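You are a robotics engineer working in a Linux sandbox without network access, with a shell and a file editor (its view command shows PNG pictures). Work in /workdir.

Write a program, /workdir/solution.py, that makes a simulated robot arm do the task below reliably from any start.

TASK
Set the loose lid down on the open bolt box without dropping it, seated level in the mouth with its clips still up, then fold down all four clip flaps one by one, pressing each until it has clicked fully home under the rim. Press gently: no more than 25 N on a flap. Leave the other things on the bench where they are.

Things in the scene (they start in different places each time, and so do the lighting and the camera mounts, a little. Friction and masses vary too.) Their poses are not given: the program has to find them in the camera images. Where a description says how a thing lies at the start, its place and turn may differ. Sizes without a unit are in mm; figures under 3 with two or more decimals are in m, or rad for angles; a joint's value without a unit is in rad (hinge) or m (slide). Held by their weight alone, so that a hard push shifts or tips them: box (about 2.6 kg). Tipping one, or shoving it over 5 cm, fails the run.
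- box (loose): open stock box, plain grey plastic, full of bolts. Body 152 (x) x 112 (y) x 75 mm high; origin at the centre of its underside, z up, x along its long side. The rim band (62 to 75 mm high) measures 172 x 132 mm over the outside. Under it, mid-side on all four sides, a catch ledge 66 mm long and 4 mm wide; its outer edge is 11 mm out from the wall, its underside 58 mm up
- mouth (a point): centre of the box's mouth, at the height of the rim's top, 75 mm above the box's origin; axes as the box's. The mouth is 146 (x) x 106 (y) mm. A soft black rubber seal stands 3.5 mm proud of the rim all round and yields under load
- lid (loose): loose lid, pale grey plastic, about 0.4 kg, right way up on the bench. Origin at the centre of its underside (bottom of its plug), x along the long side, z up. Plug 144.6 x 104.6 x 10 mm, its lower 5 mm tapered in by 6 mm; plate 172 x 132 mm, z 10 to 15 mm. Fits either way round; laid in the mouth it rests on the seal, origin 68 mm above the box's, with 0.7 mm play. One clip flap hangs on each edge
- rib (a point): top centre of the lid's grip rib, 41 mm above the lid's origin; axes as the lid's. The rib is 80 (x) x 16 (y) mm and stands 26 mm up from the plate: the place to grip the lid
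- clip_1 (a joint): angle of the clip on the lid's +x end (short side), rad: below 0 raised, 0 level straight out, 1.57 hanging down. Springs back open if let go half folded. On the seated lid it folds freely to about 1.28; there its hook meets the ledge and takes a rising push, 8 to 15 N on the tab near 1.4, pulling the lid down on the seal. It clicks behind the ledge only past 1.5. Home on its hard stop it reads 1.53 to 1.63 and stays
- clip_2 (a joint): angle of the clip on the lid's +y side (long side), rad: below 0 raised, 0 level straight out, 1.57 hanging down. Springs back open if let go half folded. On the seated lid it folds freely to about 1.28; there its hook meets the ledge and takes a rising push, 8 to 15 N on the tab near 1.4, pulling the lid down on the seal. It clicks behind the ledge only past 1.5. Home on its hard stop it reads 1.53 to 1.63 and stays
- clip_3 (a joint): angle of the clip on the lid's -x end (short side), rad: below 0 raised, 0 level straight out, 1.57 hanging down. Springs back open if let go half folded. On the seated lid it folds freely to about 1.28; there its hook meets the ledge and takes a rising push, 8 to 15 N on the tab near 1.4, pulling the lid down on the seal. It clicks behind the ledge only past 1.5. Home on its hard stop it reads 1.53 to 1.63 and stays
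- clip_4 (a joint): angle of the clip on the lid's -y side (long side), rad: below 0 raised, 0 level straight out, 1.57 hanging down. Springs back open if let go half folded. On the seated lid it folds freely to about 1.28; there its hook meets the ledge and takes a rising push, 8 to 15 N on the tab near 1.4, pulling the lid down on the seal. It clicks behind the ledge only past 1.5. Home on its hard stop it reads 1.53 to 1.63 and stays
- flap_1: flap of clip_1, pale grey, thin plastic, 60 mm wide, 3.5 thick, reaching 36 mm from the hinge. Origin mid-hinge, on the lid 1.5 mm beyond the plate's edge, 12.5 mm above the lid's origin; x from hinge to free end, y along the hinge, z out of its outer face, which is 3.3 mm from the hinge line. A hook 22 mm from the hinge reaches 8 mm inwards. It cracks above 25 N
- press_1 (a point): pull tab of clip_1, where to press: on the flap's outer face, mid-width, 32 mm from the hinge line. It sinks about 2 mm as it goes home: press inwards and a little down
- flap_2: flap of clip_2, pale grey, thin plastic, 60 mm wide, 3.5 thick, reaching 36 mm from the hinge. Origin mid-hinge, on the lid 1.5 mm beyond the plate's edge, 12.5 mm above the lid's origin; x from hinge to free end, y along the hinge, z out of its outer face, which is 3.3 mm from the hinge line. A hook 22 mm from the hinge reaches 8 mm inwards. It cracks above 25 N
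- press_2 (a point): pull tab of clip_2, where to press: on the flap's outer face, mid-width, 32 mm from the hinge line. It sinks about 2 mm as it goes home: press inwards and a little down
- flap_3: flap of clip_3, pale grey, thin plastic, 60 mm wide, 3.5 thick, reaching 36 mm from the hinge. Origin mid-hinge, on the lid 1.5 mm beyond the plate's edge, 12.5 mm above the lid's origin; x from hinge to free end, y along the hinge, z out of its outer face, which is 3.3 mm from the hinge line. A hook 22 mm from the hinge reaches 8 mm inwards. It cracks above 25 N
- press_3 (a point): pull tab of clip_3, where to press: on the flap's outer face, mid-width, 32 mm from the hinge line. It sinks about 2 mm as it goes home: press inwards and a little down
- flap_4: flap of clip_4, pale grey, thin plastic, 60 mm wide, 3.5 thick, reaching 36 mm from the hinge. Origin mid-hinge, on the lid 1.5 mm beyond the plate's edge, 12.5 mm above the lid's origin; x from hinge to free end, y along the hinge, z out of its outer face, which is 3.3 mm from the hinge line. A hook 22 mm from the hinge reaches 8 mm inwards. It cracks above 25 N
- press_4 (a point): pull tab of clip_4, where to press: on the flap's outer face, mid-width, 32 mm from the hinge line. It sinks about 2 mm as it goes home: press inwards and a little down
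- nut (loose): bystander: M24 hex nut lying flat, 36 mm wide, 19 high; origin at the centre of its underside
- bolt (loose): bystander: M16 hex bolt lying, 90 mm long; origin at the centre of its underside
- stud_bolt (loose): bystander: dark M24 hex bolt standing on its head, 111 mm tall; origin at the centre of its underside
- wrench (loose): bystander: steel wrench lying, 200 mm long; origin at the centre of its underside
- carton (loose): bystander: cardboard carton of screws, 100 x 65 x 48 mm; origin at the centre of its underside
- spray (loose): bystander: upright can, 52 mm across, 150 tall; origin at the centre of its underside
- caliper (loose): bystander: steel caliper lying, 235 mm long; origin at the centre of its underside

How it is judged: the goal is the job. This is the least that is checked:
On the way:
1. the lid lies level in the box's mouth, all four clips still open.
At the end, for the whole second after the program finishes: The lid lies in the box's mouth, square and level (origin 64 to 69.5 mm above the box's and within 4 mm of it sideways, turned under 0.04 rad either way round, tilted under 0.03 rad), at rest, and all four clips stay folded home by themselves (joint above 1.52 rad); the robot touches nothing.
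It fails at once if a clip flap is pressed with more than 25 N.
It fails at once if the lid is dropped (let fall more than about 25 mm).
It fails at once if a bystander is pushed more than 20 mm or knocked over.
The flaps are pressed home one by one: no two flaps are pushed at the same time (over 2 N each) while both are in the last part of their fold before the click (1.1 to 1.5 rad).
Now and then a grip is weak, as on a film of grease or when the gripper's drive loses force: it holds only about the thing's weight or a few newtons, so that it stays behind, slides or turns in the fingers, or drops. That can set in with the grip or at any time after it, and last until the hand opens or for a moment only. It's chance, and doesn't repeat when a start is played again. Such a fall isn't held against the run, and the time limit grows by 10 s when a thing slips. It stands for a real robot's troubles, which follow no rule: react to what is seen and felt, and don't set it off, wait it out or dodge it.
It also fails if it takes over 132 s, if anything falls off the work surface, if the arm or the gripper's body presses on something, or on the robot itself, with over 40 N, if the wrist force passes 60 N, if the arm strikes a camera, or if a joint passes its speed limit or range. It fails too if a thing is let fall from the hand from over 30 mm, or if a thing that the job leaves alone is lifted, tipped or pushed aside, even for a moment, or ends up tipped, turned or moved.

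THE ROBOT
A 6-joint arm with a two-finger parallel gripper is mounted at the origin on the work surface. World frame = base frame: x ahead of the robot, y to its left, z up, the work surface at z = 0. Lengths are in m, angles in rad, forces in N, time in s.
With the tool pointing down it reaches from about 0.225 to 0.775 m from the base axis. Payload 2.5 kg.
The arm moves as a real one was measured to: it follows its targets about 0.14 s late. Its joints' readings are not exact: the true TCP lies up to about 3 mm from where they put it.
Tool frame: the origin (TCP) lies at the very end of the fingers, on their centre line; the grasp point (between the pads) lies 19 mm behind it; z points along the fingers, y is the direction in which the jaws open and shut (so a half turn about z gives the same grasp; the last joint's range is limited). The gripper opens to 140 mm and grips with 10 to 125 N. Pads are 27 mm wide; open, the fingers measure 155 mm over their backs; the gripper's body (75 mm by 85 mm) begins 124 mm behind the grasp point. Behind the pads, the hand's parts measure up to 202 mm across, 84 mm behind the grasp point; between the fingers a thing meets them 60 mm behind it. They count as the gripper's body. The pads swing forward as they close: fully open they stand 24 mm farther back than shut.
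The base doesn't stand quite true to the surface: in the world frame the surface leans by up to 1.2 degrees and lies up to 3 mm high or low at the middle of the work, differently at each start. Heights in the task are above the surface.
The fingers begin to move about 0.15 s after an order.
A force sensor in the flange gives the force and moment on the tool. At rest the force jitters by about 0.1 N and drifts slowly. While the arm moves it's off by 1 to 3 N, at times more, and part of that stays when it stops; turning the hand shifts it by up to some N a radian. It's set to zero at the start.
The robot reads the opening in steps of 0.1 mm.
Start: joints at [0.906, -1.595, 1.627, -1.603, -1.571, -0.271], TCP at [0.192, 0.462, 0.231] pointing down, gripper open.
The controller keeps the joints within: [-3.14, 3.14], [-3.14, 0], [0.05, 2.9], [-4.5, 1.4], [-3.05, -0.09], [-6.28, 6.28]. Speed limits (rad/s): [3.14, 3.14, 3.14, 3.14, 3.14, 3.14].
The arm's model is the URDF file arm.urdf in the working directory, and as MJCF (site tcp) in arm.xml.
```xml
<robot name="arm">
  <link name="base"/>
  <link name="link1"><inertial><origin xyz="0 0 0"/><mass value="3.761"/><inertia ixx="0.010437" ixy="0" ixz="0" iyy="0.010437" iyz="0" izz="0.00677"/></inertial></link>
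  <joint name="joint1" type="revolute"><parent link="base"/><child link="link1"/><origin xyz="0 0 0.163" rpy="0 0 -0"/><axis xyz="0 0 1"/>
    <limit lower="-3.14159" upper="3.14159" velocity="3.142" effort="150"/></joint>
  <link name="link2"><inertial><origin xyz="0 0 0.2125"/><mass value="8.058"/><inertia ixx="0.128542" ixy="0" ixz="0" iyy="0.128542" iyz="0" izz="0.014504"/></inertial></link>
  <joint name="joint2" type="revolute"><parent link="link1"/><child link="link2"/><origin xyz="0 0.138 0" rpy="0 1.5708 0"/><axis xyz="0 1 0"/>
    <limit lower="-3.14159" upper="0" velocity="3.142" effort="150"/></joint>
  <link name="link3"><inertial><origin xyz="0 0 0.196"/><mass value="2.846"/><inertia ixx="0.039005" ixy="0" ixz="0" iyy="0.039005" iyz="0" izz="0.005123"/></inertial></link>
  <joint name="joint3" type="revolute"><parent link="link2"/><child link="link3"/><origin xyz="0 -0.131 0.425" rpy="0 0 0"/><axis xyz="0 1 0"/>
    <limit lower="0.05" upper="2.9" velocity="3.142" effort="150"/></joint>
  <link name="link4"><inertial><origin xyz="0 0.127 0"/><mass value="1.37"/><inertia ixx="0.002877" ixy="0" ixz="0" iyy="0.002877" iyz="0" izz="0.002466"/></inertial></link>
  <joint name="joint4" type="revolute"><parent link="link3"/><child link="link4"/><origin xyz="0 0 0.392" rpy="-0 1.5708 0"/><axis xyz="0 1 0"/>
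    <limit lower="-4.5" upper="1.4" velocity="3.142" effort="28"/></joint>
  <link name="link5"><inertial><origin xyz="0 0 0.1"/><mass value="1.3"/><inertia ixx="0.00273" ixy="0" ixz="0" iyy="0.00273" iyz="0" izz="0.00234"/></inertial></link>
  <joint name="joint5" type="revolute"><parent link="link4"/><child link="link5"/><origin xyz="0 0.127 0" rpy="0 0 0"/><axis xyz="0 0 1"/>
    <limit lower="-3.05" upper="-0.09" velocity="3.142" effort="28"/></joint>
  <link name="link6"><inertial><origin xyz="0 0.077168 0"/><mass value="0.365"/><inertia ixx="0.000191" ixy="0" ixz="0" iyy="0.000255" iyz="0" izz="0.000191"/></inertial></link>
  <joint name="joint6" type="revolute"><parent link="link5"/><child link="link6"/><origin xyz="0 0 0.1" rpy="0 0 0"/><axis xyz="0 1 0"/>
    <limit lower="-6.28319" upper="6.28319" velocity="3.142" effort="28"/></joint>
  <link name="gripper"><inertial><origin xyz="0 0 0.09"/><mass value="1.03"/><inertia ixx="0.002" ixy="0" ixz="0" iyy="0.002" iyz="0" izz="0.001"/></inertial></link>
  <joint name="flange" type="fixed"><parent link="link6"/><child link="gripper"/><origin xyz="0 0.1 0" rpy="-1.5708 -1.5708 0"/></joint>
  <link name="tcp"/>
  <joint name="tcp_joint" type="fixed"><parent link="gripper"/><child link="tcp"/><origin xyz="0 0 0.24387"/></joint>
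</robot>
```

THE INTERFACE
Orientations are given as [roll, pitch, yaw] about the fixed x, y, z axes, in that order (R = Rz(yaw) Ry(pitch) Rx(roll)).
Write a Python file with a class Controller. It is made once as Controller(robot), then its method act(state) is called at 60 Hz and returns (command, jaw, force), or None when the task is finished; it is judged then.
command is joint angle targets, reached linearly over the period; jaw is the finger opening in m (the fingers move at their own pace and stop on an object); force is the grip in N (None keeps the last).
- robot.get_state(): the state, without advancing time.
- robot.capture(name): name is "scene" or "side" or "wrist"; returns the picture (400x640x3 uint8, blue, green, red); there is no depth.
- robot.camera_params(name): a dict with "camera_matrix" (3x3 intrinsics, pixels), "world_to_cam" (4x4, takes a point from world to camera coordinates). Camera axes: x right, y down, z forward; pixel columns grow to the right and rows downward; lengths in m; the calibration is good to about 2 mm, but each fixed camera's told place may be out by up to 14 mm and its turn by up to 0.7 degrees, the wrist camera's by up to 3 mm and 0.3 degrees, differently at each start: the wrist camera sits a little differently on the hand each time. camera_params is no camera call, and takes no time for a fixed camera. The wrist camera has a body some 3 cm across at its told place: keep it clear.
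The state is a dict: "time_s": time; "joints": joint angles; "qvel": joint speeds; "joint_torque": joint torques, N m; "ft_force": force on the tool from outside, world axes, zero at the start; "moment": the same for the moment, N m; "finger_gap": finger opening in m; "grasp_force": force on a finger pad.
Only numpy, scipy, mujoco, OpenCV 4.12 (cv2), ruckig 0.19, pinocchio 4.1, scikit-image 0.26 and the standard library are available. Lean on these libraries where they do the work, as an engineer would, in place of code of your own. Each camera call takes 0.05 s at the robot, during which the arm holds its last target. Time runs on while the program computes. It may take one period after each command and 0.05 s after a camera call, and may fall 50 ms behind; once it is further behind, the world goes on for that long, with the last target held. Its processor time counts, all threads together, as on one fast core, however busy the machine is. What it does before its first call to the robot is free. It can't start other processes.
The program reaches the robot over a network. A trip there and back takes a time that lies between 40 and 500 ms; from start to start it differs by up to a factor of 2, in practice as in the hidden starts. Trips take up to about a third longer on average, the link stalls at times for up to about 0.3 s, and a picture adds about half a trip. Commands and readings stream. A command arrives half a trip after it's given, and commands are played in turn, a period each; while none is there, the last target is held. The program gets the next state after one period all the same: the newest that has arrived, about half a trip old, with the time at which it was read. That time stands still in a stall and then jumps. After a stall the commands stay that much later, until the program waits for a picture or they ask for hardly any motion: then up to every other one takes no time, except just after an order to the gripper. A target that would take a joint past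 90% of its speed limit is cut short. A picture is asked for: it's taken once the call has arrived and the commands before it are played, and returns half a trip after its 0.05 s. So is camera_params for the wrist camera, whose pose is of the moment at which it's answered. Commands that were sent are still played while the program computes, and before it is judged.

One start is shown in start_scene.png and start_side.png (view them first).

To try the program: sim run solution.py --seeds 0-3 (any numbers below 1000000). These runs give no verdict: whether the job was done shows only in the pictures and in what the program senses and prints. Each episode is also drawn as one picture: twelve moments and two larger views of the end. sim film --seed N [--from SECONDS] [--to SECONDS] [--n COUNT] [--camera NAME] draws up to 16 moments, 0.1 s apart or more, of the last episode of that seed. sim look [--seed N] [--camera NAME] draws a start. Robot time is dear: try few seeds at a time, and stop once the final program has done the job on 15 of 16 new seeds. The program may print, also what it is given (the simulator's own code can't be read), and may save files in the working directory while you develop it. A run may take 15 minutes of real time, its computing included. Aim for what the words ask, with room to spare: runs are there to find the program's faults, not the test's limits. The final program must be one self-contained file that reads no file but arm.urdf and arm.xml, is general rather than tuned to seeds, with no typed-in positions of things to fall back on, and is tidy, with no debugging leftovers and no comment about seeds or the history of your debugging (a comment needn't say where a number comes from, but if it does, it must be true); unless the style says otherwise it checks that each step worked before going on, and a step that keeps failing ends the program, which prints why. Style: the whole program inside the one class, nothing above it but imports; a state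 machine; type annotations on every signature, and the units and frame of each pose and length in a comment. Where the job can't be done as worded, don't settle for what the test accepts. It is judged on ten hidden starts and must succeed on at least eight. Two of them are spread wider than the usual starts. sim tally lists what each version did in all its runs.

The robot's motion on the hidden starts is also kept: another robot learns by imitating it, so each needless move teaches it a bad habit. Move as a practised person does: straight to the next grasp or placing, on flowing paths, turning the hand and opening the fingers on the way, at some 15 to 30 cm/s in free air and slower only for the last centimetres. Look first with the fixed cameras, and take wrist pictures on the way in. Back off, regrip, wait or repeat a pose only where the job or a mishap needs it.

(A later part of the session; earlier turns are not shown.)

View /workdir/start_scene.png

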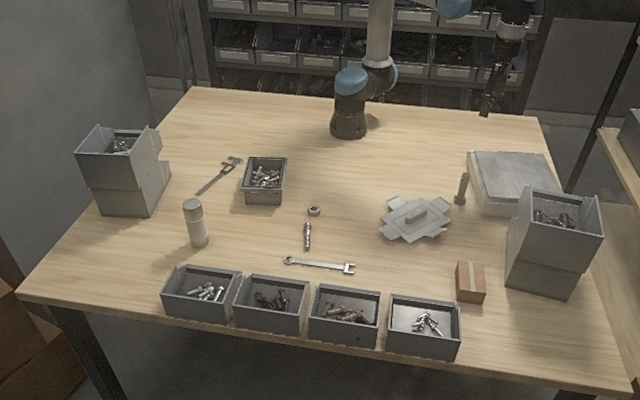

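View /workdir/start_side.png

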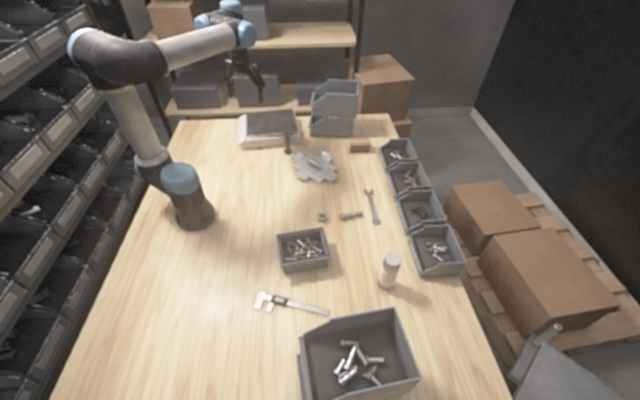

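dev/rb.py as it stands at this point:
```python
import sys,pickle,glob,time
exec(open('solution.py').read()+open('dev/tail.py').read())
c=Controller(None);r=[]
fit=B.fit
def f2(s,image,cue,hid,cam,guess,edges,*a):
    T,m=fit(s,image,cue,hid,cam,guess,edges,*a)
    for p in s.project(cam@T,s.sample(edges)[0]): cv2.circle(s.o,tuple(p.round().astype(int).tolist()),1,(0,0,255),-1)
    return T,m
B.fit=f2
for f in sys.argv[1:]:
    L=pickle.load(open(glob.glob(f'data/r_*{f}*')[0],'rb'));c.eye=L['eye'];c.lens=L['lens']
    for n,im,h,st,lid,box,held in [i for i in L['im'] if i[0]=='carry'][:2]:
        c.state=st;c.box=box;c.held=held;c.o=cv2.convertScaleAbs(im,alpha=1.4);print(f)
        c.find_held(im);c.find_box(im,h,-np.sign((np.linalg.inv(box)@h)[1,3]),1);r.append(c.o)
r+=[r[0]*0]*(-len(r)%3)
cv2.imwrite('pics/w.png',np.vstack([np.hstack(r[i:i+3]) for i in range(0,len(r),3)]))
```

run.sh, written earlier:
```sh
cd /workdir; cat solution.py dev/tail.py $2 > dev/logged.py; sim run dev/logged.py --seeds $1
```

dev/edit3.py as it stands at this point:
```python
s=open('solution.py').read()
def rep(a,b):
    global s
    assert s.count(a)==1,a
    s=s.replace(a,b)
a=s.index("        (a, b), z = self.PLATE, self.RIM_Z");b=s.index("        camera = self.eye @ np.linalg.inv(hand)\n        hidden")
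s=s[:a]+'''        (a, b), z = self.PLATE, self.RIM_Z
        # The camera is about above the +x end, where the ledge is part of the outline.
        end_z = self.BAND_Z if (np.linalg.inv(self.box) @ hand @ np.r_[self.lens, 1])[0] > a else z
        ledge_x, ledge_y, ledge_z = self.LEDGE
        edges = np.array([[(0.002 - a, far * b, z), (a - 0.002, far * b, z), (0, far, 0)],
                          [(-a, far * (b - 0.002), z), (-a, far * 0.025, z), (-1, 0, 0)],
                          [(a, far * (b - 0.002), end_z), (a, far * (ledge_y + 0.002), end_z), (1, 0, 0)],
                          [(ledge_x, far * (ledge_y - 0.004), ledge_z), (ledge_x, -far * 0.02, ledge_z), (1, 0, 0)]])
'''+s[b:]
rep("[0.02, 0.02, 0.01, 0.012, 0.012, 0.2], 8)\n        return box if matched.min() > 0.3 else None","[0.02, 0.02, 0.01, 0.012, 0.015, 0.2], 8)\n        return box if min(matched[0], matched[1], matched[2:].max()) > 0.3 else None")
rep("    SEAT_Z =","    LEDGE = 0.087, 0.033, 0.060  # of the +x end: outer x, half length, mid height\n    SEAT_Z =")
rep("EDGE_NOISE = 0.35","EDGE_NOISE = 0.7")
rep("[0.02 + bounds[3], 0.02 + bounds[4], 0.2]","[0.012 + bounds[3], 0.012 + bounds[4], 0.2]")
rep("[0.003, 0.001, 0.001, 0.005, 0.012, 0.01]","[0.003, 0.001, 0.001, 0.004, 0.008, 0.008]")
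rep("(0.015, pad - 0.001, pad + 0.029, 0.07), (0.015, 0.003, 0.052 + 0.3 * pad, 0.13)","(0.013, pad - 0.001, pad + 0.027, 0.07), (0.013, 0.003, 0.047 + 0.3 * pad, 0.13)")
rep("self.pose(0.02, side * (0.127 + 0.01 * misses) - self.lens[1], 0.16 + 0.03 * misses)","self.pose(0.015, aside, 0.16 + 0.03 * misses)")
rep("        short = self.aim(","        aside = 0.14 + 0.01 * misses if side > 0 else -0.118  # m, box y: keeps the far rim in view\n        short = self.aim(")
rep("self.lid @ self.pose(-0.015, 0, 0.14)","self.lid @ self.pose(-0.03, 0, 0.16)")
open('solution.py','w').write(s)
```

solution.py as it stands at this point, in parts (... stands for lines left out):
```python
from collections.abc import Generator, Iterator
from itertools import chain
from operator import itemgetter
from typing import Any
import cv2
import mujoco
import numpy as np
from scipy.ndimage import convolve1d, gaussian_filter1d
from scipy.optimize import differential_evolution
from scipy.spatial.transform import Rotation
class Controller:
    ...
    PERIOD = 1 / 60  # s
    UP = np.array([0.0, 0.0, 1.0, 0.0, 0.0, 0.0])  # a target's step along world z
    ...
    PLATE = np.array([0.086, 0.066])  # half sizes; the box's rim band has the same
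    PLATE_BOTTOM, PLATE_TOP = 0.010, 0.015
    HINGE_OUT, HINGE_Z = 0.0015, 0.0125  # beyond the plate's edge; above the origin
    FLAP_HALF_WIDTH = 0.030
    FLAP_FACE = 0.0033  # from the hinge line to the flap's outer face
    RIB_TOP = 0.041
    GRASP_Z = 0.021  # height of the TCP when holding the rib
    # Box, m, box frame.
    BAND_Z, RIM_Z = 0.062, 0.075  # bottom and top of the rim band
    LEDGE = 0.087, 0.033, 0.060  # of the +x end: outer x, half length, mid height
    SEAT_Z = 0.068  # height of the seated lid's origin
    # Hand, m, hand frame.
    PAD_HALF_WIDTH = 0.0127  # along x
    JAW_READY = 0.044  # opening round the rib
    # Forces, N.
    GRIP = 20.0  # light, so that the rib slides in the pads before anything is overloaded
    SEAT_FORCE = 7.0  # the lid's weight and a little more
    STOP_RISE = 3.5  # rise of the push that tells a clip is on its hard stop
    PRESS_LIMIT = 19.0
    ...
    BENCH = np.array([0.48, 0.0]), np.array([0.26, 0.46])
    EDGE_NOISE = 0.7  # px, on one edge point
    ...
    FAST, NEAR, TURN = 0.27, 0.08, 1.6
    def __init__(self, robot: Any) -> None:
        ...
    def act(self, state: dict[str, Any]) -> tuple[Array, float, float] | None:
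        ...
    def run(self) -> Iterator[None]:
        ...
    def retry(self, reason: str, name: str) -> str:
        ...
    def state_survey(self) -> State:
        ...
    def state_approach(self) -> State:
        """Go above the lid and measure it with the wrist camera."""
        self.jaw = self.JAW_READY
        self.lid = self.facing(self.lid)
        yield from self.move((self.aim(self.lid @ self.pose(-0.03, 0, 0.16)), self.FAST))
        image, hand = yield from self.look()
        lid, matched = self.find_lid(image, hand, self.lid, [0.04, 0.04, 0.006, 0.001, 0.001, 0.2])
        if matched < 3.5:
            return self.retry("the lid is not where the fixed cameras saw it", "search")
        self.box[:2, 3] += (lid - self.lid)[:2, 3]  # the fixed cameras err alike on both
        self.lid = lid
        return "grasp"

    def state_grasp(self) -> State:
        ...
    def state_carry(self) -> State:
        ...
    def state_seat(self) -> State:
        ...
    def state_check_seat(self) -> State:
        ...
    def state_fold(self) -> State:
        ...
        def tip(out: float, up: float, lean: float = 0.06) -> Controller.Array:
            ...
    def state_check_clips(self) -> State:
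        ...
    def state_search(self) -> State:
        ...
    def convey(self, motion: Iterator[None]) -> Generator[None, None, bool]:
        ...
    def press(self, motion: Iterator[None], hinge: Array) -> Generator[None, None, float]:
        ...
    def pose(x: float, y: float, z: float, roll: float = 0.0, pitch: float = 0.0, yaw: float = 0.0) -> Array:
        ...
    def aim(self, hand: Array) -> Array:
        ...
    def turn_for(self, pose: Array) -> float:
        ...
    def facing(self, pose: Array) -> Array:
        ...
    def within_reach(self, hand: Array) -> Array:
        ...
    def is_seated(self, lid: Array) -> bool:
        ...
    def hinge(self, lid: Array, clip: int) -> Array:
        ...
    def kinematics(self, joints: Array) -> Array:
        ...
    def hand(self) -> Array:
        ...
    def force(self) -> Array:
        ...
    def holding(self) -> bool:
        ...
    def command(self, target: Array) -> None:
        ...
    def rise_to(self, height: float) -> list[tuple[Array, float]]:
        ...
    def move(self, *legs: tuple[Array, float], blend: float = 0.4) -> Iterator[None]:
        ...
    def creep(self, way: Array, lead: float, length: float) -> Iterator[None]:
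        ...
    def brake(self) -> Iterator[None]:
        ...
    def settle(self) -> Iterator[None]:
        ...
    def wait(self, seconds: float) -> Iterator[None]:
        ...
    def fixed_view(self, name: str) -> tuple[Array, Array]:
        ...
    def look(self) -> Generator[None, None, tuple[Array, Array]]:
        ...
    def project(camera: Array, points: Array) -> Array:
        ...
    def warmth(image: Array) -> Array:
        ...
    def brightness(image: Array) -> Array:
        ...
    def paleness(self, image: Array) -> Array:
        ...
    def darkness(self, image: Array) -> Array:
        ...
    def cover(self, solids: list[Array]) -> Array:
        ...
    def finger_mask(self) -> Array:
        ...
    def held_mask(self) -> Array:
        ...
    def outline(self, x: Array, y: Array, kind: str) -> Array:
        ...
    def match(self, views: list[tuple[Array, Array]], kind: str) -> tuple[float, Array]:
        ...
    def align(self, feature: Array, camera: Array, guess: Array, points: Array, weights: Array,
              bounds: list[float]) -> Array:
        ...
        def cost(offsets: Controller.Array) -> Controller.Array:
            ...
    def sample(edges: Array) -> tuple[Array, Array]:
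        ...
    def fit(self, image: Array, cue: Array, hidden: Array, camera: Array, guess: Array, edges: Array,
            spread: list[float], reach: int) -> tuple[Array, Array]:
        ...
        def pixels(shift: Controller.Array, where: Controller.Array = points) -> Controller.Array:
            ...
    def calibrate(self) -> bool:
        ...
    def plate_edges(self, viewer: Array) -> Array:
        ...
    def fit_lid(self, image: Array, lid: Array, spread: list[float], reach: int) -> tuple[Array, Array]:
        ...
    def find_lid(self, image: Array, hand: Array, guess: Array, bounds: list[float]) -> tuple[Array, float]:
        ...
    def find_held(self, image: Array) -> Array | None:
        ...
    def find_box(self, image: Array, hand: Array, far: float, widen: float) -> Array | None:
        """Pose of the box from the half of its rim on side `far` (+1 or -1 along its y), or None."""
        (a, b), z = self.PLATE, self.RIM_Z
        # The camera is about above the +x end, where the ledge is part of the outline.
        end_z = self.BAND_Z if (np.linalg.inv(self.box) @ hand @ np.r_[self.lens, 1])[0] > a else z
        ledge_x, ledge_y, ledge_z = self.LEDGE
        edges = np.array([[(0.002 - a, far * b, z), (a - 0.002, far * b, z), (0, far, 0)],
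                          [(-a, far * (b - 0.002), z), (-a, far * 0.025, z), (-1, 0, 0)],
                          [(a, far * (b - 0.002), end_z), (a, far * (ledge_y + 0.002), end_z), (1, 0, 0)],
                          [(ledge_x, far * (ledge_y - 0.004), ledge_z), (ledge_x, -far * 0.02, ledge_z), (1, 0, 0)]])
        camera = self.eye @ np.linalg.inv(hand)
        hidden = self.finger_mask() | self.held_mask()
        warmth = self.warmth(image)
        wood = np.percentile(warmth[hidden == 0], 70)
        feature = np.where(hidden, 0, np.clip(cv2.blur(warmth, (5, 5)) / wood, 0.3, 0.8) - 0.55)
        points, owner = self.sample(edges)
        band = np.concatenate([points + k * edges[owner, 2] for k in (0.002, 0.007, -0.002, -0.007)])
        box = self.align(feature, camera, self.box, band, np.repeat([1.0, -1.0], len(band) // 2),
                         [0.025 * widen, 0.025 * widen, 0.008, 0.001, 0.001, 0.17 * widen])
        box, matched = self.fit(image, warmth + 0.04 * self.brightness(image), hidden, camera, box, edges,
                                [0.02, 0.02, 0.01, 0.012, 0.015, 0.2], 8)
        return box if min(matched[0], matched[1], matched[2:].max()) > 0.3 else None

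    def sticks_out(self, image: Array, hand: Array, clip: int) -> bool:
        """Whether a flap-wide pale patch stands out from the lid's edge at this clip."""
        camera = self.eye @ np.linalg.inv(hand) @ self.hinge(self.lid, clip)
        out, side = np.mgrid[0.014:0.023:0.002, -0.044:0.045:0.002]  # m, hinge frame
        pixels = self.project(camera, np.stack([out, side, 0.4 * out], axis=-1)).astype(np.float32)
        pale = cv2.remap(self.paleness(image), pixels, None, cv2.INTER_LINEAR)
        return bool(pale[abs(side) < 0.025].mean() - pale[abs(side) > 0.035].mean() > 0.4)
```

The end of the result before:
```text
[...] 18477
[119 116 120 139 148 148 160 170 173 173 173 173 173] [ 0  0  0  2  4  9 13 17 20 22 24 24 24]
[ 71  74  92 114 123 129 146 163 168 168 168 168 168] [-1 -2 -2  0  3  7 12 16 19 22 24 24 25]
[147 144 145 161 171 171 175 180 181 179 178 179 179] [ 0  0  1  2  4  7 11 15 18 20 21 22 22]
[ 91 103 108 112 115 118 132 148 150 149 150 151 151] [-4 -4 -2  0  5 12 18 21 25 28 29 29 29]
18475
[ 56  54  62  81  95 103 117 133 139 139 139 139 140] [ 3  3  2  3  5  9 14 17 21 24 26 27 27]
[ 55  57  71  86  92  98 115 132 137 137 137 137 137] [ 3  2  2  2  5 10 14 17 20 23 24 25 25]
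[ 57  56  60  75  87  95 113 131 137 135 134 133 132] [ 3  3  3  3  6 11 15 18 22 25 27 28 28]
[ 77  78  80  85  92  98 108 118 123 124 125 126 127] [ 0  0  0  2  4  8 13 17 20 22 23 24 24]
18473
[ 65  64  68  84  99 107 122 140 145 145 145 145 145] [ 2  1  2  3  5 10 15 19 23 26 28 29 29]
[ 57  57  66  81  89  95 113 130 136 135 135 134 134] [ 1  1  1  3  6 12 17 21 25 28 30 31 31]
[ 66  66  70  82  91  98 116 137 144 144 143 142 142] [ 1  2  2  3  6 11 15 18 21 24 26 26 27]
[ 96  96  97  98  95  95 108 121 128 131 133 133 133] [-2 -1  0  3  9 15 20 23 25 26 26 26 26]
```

```bash
cd /workdir; cat > dev/edit4.py <<'E'
s=open('solution.py').read()
def rep(a,b):
    global s
    assert s.count(a)==1,a
    s=s.replace(a,b)
a=s.index("        # The camera is about above");b=s.index("        camera = self.eye @ np.linalg.inv(hand)\n        hidden")
s=s[:a]+'''        # The camera is about above the +x end, where the ledge spoils the middle of the outline.
        end_z = self.BAND_Z if (np.linalg.inv(self.box) @ hand @ np.r_[self.lens, 1])[0] > a else z
        edges = np.array([[(0.002 - a, far * b, z), (a - 0.002, far * b, z), (0, far, 0)],
                          [(-a, far * (b - 0.002), z), (-a, far * 0.025, z), (-1, 0, 0)],
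                          [(a, far * (b - 0.002), end_z), (a, far * 0.035, end_z), (1, 0, 0)]])
'''+s[b:]
rep("0.012, 0.015, 0.2], 8)\n        return box if min(matched[0], matched[1], matched[2:].max()) > 0.3 else None","0.012, 0.012, 0.2], 8)\n        return box if matched.min() > 0.25 else None")
rep("    LEDGE = 0.087, 0.033, 0.060  # of the +x end: outer x, half length, mid height\n","")
rep('''        self.box[:2, 3] += (lid - self.lid)[:2, 3]  # the fixed cameras err alike on both
''','''        # The fixed cameras err alike on lid and box, and both lean with the bench.
        self.box[:2, 3] += (lid - self.lid)[:2, 3]
        self.box[:3, :3] = Rotation.from_rotvec(np.cross([0, 0, 1], lid[:3, 2])).as_matrix() @ self.box[:3, :3]
''')
open('solution.py','w').write(s)
E
python dev/edit4.py
cat > dev/go.sh <<'E'
cd /workdir; bash dev/run.sh $1 $2 2>&1 | grep -v -e drawn -e printed: | tee dev/last.txt; K=$(grep -o 'log [0-9_]*' dev/last.txt | cut -c5-); python dev/plot.py $K ; python dev/rb.py $K >/dev/null
E
bash dev/go.sh 7-12
```

View /workdir/pics/w.png

View /workdir/pics/o.png

```text
seed 7: ran (53.53 s, 2.11 s of it while the program computed)
  peaks (forces smoothed over 0.04 s; joint_speed as a share of its limit): {'wrist_N': 33.58, 'joint_speed': 0.44}
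    approach lid [ 0.5635  0.2735  0.0035 -0.0023  0.0118  2.6649] vs guess [-0.0234  0.0055  0.0035 -0.0023  0.0118  0.0469] 5.7
    held [ 0.0015 -0.0002 -0.02    0.0003 -0.0014 -0.0042] 4.1
    box [ 0.5641 -0.2577 -0.0081  0.0004  0.0115  2.9213] vs guess [ 0.0019 -0.0025 -0.0081 -0.0004 -0.0005 -0.0457] [1.  0.5 1. ]
    check_seat lid [ 0.5646 -0.2551  0.0643  0.0025  0.0124  2.9181] vs guess [-0.0007 -0.0026  0.0044  0.0021  0.0009 -0.0032] 5.0
    Trying again: the lid is not seated
    search lid [ 0.5652 -0.2549  0.0636  0.0019  0.0039  2.9197] vs guess [-0.0012 -0.0029  0.0186  0.0019  0.0039 -0.0016] 7.7
    search lid [ 0.5652 -0.2549  0.0636  0.0026  0.004   2.9197] vs guess [-0.0012 -0.0029  0.0186  0.0026  0.004  -0.0016] 7.7
    search lid [ 0.5652 -0.2549  0.0636  0.0023  0.004   2.9197] vs guess [-0.0012 -0.0029  0.0186  0.0023  0.004  -0.0016] 7.7
    held [ 0.0009 -0.0002 -0.0211 -0.      0.005  -0.0015] 4.3
    box [ 0.565  -0.2571 -0.0078  0.0013  0.0142  2.9201] vs guess [-0.0007 -0.0008  0.0003  0.0009  0.0027 -0.0013] [1.  0.6 1. ]
    check_seat lid [ 0.5645 -0.2558  0.0641  0.0028  0.0145  2.9204] vs guess [-0.0003 -0.0011  0.0039  0.0015  0.0003  0.0004] 5.0
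    Trying again: the lid is not seated
    search lid [ 0.5652 -0.2557  0.0637 -0.0031  0.0047  2.9213] vs guess [-0.0009 -0.0013  0.0187 -0.0031  0.0047  0.0013] 7.7
    search lid [ 0.5652 -0.2557  0.0637 -0.0034  0.0043  2.9213] vs guess [-0.0009 -0.0013  0.0187 -0.0034  0.0043  0.0013] 7.7
    search lid [ 0.5652 -0.2557  0.0637 -0.0036  0.0042  2.9213] vs guess [-0.0009 -0.0013  0.0187 -0.0036  0.0042  0.0013] 7.7
    held [ 0.001  -0.0001 -0.0211 -0.      0.0049 -0.0016] 4.2
    box [ 0.565  -0.2562 -0.0067  0.0019  0.0156  2.921 ] vs guess [ 0.0002 -0.0009  0.0011  0.0006  0.0014  0.001 ] [0.9 0.6 0.7]
    check_seat lid [ 0.5644 -0.2552  0.0639  0.0024  0.015   2.9233] vs guess [-0.0003 -0.0007  0.0026  0.0004 -0.0006  0.0022] 5.0
    Trying again: the lid is not seated
    search lid [ 0.5652 -0.2551  0.0639 -0.0111  0.0056  2.9249] vs guess [-0.001  -0.001   0.0189 -0.0111  0.0056  0.0038] 7.8
    search lid [ 0.5652 -0.2551  0.0639 -0.0098  0.0055  2.9248] vs guess [-0.001  -0.001   0.0189 -0.0098  0.0055  0.0038] 7.8
    search lid [ 0.5652 -0.2551  0.0639 -0.0096  0.0056  2.9248] vs guess [-0.001  -0.001   0.0189 -0.0096  0.0056  0.0038] 7.8
    held [ 0.0011  0.0001 -0.0212 -0.      0.0046 -0.0018] 4.2
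    box [ 0.5653 -0.2584 -0.0097  0.0013  0.0161  2.921 ] vs guess [-0.0008  0.0021 -0.003  -0.0006  0.0005 -0.    ] [0.9 0.5 0.7]
    check_seat lid [ 0.5651 -0.2552  0.0639  0.0018  0.013   2.92  ] vs guess [-0.0003 -0.003   0.0055  0.0005 -0.0031 -0.001 ] 5.0
    Giving up: the lid is not seated
    log 18764_565 survey@0.0 approach@0.0 grasp@4.5 carry@7.2 seat@9.8 check_seat@14.1 search@14.9 grasp@16.9 carry@20.4 seat@21.7 check_seat@26.0 search@26.9 grasp@28.8 carry@32.6 seat@33.8 check_seat@38.5 search@39.4 grasp@41.4 carry@45.1 seat@46.4 check_seat@50.3
seed 8: ran (40.68 s, 0.16 s of it while the program computed)
  peaks (forces smoothed over 0.04 s; joint_speed as a share of its limit): {'wrist_N': 16.35, 'joint_speed': 0.45}
    approach lid [ 0.5634 -0.227  -0.003   0.0027 -0.0011  2.6304] vs guess [ 0.0074 -0.0038 -0.003   0.0027 -0.0011  0.0124] 6.9
    held [ 0.0029 -0.0001 -0.021   0.      0.0039 -0.0004] 4.4
    box [ 0.5451  0.2071 -0.0039  0.0011 -0.0022 -2.9106] vs guess [ 0.0051 -0.0057 -0.0039 -0.0001  0.0004 -0.0308] [0.9 0.9 1. ]
    check_seat lid [ 0.5444  0.2054  0.0651  0.0046  0.002  -2.9122] vs guess [ 0.0012  0.0017  0.0011  0.0034  0.0042 -0.0017] 5.1
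    check_clips lid [ 0.5448  0.2033  0.0646 -0.0017  0.0117 -2.9133] vs guess [-0.0015  0.0014 -0.0006 -0.0063  0.0097 -0.0011] 8.0
    Done: the lid is seated and all four clips are home.
    log 18762_545 survey@0.0 approach@0.0 grasp@5.7 carry@8.3 seat@10.5 check_seat@14.6 fold@15.5 fold@19.8 fold@25.2 fold@30.9 check_clips@36.8
seed 9: ran (34.73 s, 0.17 s of it while the program computed)
  peaks (forces smoothed over 0.04 s; joint_speed as a share of its limit): {'wrist_N': 7.5, 'joint_speed': 0.58}
    approach lid [ 0.6094  0.1427 -0.0061  0.0007  0.0022  2.4188] vs guess [-0.0134 -0.0018 -0.0061  0.0007  0.0022 -0.0246] 5.9
    held [ 0.      0.0003 -0.0196  0.0004 -0.0065 -0.0041] 3.8
    box [ 0.6282 -0.1584 -0.0042  0.0019 -0.0018 -2.9088] vs guess [ 0.0039  0.0021 -0.0042 -0.0003 -0.0025 -0.029 ] [1.  1.  0.9]
    check_seat lid [ 0.6288 -0.1561  0.0655  0.0011 -0.017  -2.9316] vs guess [-0.0009 -0.0019  0.0018 -0.0008 -0.0152 -0.0228] 4.8
    check_clips lid [ 0.6289 -0.1567  0.0646 -0.0018 -0.0113 -2.9225] vs guess [-0.0016 -0.0006 -0.0009 -0.0028  0.0056  0.0091] 7.7
    Done: the lid is seated and all four clips are home.
    log 18750_628 survey@0.0 approach@0.0 grasp@4.1 carry@6.4 seat@8.1 check_seat@11.7 fold@12.6 fold@16.3 fold@21.4 fold@26.1 check_clips@31.1
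seed 10: ran (46.67 s, 0.74 s of it while the program computed)
  peaks (forces smoothed over 0.04 s; joint_speed as a share of its limit): {'wrist_N': 53.76, 'joint_speed': 0.49}
    approach lid [ 0.6192 -0.0689 -0.0031 -0.0023 -0.003   2.4203] vs guess [-0.0128  0.0165 -0.0031 -0.0023 -0.003  -0.0231] 5.5
    held [ 0.0011  0.0001 -0.0204  0.0002 -0.0014 -0.0006] 4.4
    box [ 0.6648  0.2248 -0.0072 -0.0022 -0.0034  2.8523] vs guess [-0.0029 -0.0108 -0.0072  0.0012 -0.0016 -0.0275] [0.7 0.4 1. ]
    check_seat lid [ 0.6682  0.2317  0.0684 -0.0005  0.0001  2.8566] vs guess [-0.0011 -0.0078  0.0075  0.0017  0.0035  0.0043] 5.1
    Trying again: the lid is not seated
    search lid [ 0.6685  0.2319  0.0675 -0.0147  0.0122  2.8563] vs guess [-0.0013 -0.008   0.0225 -0.0147  0.0122  0.004 ] 8.0
    search lid [ 0.6685  0.2319  0.0675 -0.0157  0.0121  2.8564] vs guess [-0.0013 -0.008   0.0225 -0.0157  0.0121  0.0041] 8.0
    search lid [ 0.6685  0.2319  0.0675 -0.0158  0.0122  2.8564] vs guess [-0.0013 -0.008   0.0225 -0.0158  0.0122  0.0041] 8.0
    search lid [ 0.6622  0.2345  0.1213  0.0325  0.8247 -1.8319] vs guess [-0.0087 -0.0054  0.0763  0.0325  0.8247  0.0282] 4.3
    held [ 0.0002  0.003  -0.0213 -0.     -0.001  -0.0001] 3.2
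    box [ 0.6674  0.231  -0.0017 -0.0021 -0.0015  2.8625] vs guess [-0.0007 -0.0067  0.0055  0.0001  0.0019  0.0102] [1.  0.7 1. ]
    check_seat lid [0.6696 0.2327 0.0675 0.0003 0.0027 2.8602] vs guess [-0.0016 -0.0024  0.0011  0.0024  0.0042 -0.0022] 5.1
    check_clips lid [ 0.6671  0.2291  0.0662 -0.0099 -0.0017  2.8553] vs guess [-0.0005  0.0065 -0.0012 -0.0102 -0.0044 -0.0049] 7.8
    Done: the lid is seated and all four clips are home.
    log 18776_667 survey@0.0 approach@0.0 grasp@5.3 carry@7.9 seat@9.6 check_seat@13.3 search@14.2 grasp@16.1 carry@19.5 seat@20.7 check_seat@24.0 fold@24.9 fold@29.0 fold@34.5 fold@39.6 check_clips@42.7
seed 11: ran (41.59 s, 0.05 s of it while the program computed)
  peaks (forces smoothed over 0.04 s; joint_speed as a share of its limit): {'wrist_N': 10.36, 'joint_speed': 0.61}
    approach lid [ 0.5528 -0.1926 -0.0033 -0.0013  0.0061  1.6313] vs guess [ 0.003  -0.0051 -0.0033 -0.0013  0.0061 -0.0268] 6.5
    held [ 0.0016 -0.0004 -0.0208  0.      0.0018  0.0006] 4.0
    box [ 0.4301  0.0868 -0.0059  0.0033  0.0065  2.7737] vs guess [ 0.0076 -0.0009 -0.0058 -0.0017  0.0028 -0.0188] [1. 1. 1.]
    check_seat lid [0.4307 0.0864 0.0614 0.0042 0.0083 2.7701] vs guess [-0.0012  0.0004 -0.0007  0.0009  0.0018 -0.0037] 4.3
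    check_clips lid [0.43   0.0843 0.0613 0.0049 0.0219 2.7646] vs guess [-0.0018  0.0025 -0.0002  0.0008  0.0136 -0.0055] 7.7
    Done: the lid is seated and all four clips are home.
    log 18807_430 survey@0.0 approach@0.0 grasp@5.6 carry@8.2 seat@10.1 check_seat@15.7 fold@16.6 fold@20.9 fold@26.6 fold@32.3 check_clips@37.9
seed 12: ran (40.72 s, 0.07 s of it while the program computed)
  peaks (forces smoothed over 0.04 s; joint_speed as a share of its limit): {'wrist_N': 14.0, 'joint_speed': 0.54}
    approach lid [ 0.437   0.2813 -0.0051  0.0003 -0.0158 -0.0813] vs guess [-0.0006 -0.0048 -0.0051  0.0003 -0.0158  0.0059] 6.6
    held [-0.0028 -0.0006 -0.0206  0.     -0.0012  0.0026] 4.2
    box [ 0.5295 -0.1342  0.001   0.0018 -0.013  -0.2663] vs guess [-0.0038 -0.0068  0.0011 -0.0014  0.0025 -0.0045] [1.  0.9 1. ]
    check_seat lid [ 0.5268 -0.1332  0.0693  0.0033 -0.0184 -0.2588] vs guess [-0.002   0.0004  0.0004  0.0016 -0.0054  0.0075] 5.0
    check_clips lid [ 0.5279 -0.1349  0.0683  0.0012 -0.02   -0.2596] vs guess [-0.0008 -0.0005 -0.001  -0.0021 -0.0015 -0.0008] 7.7
    Done: the lid is seated and all four clips are home.
    log 18816_529 survey@0.0 approach@0.0 grasp@4.0 carry@6.8 seat@8.9 check_seat@13.8 fold@14.7 fold@19.2 fold@25.1 fold@30.8 check_clips@36.7
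6 run
```

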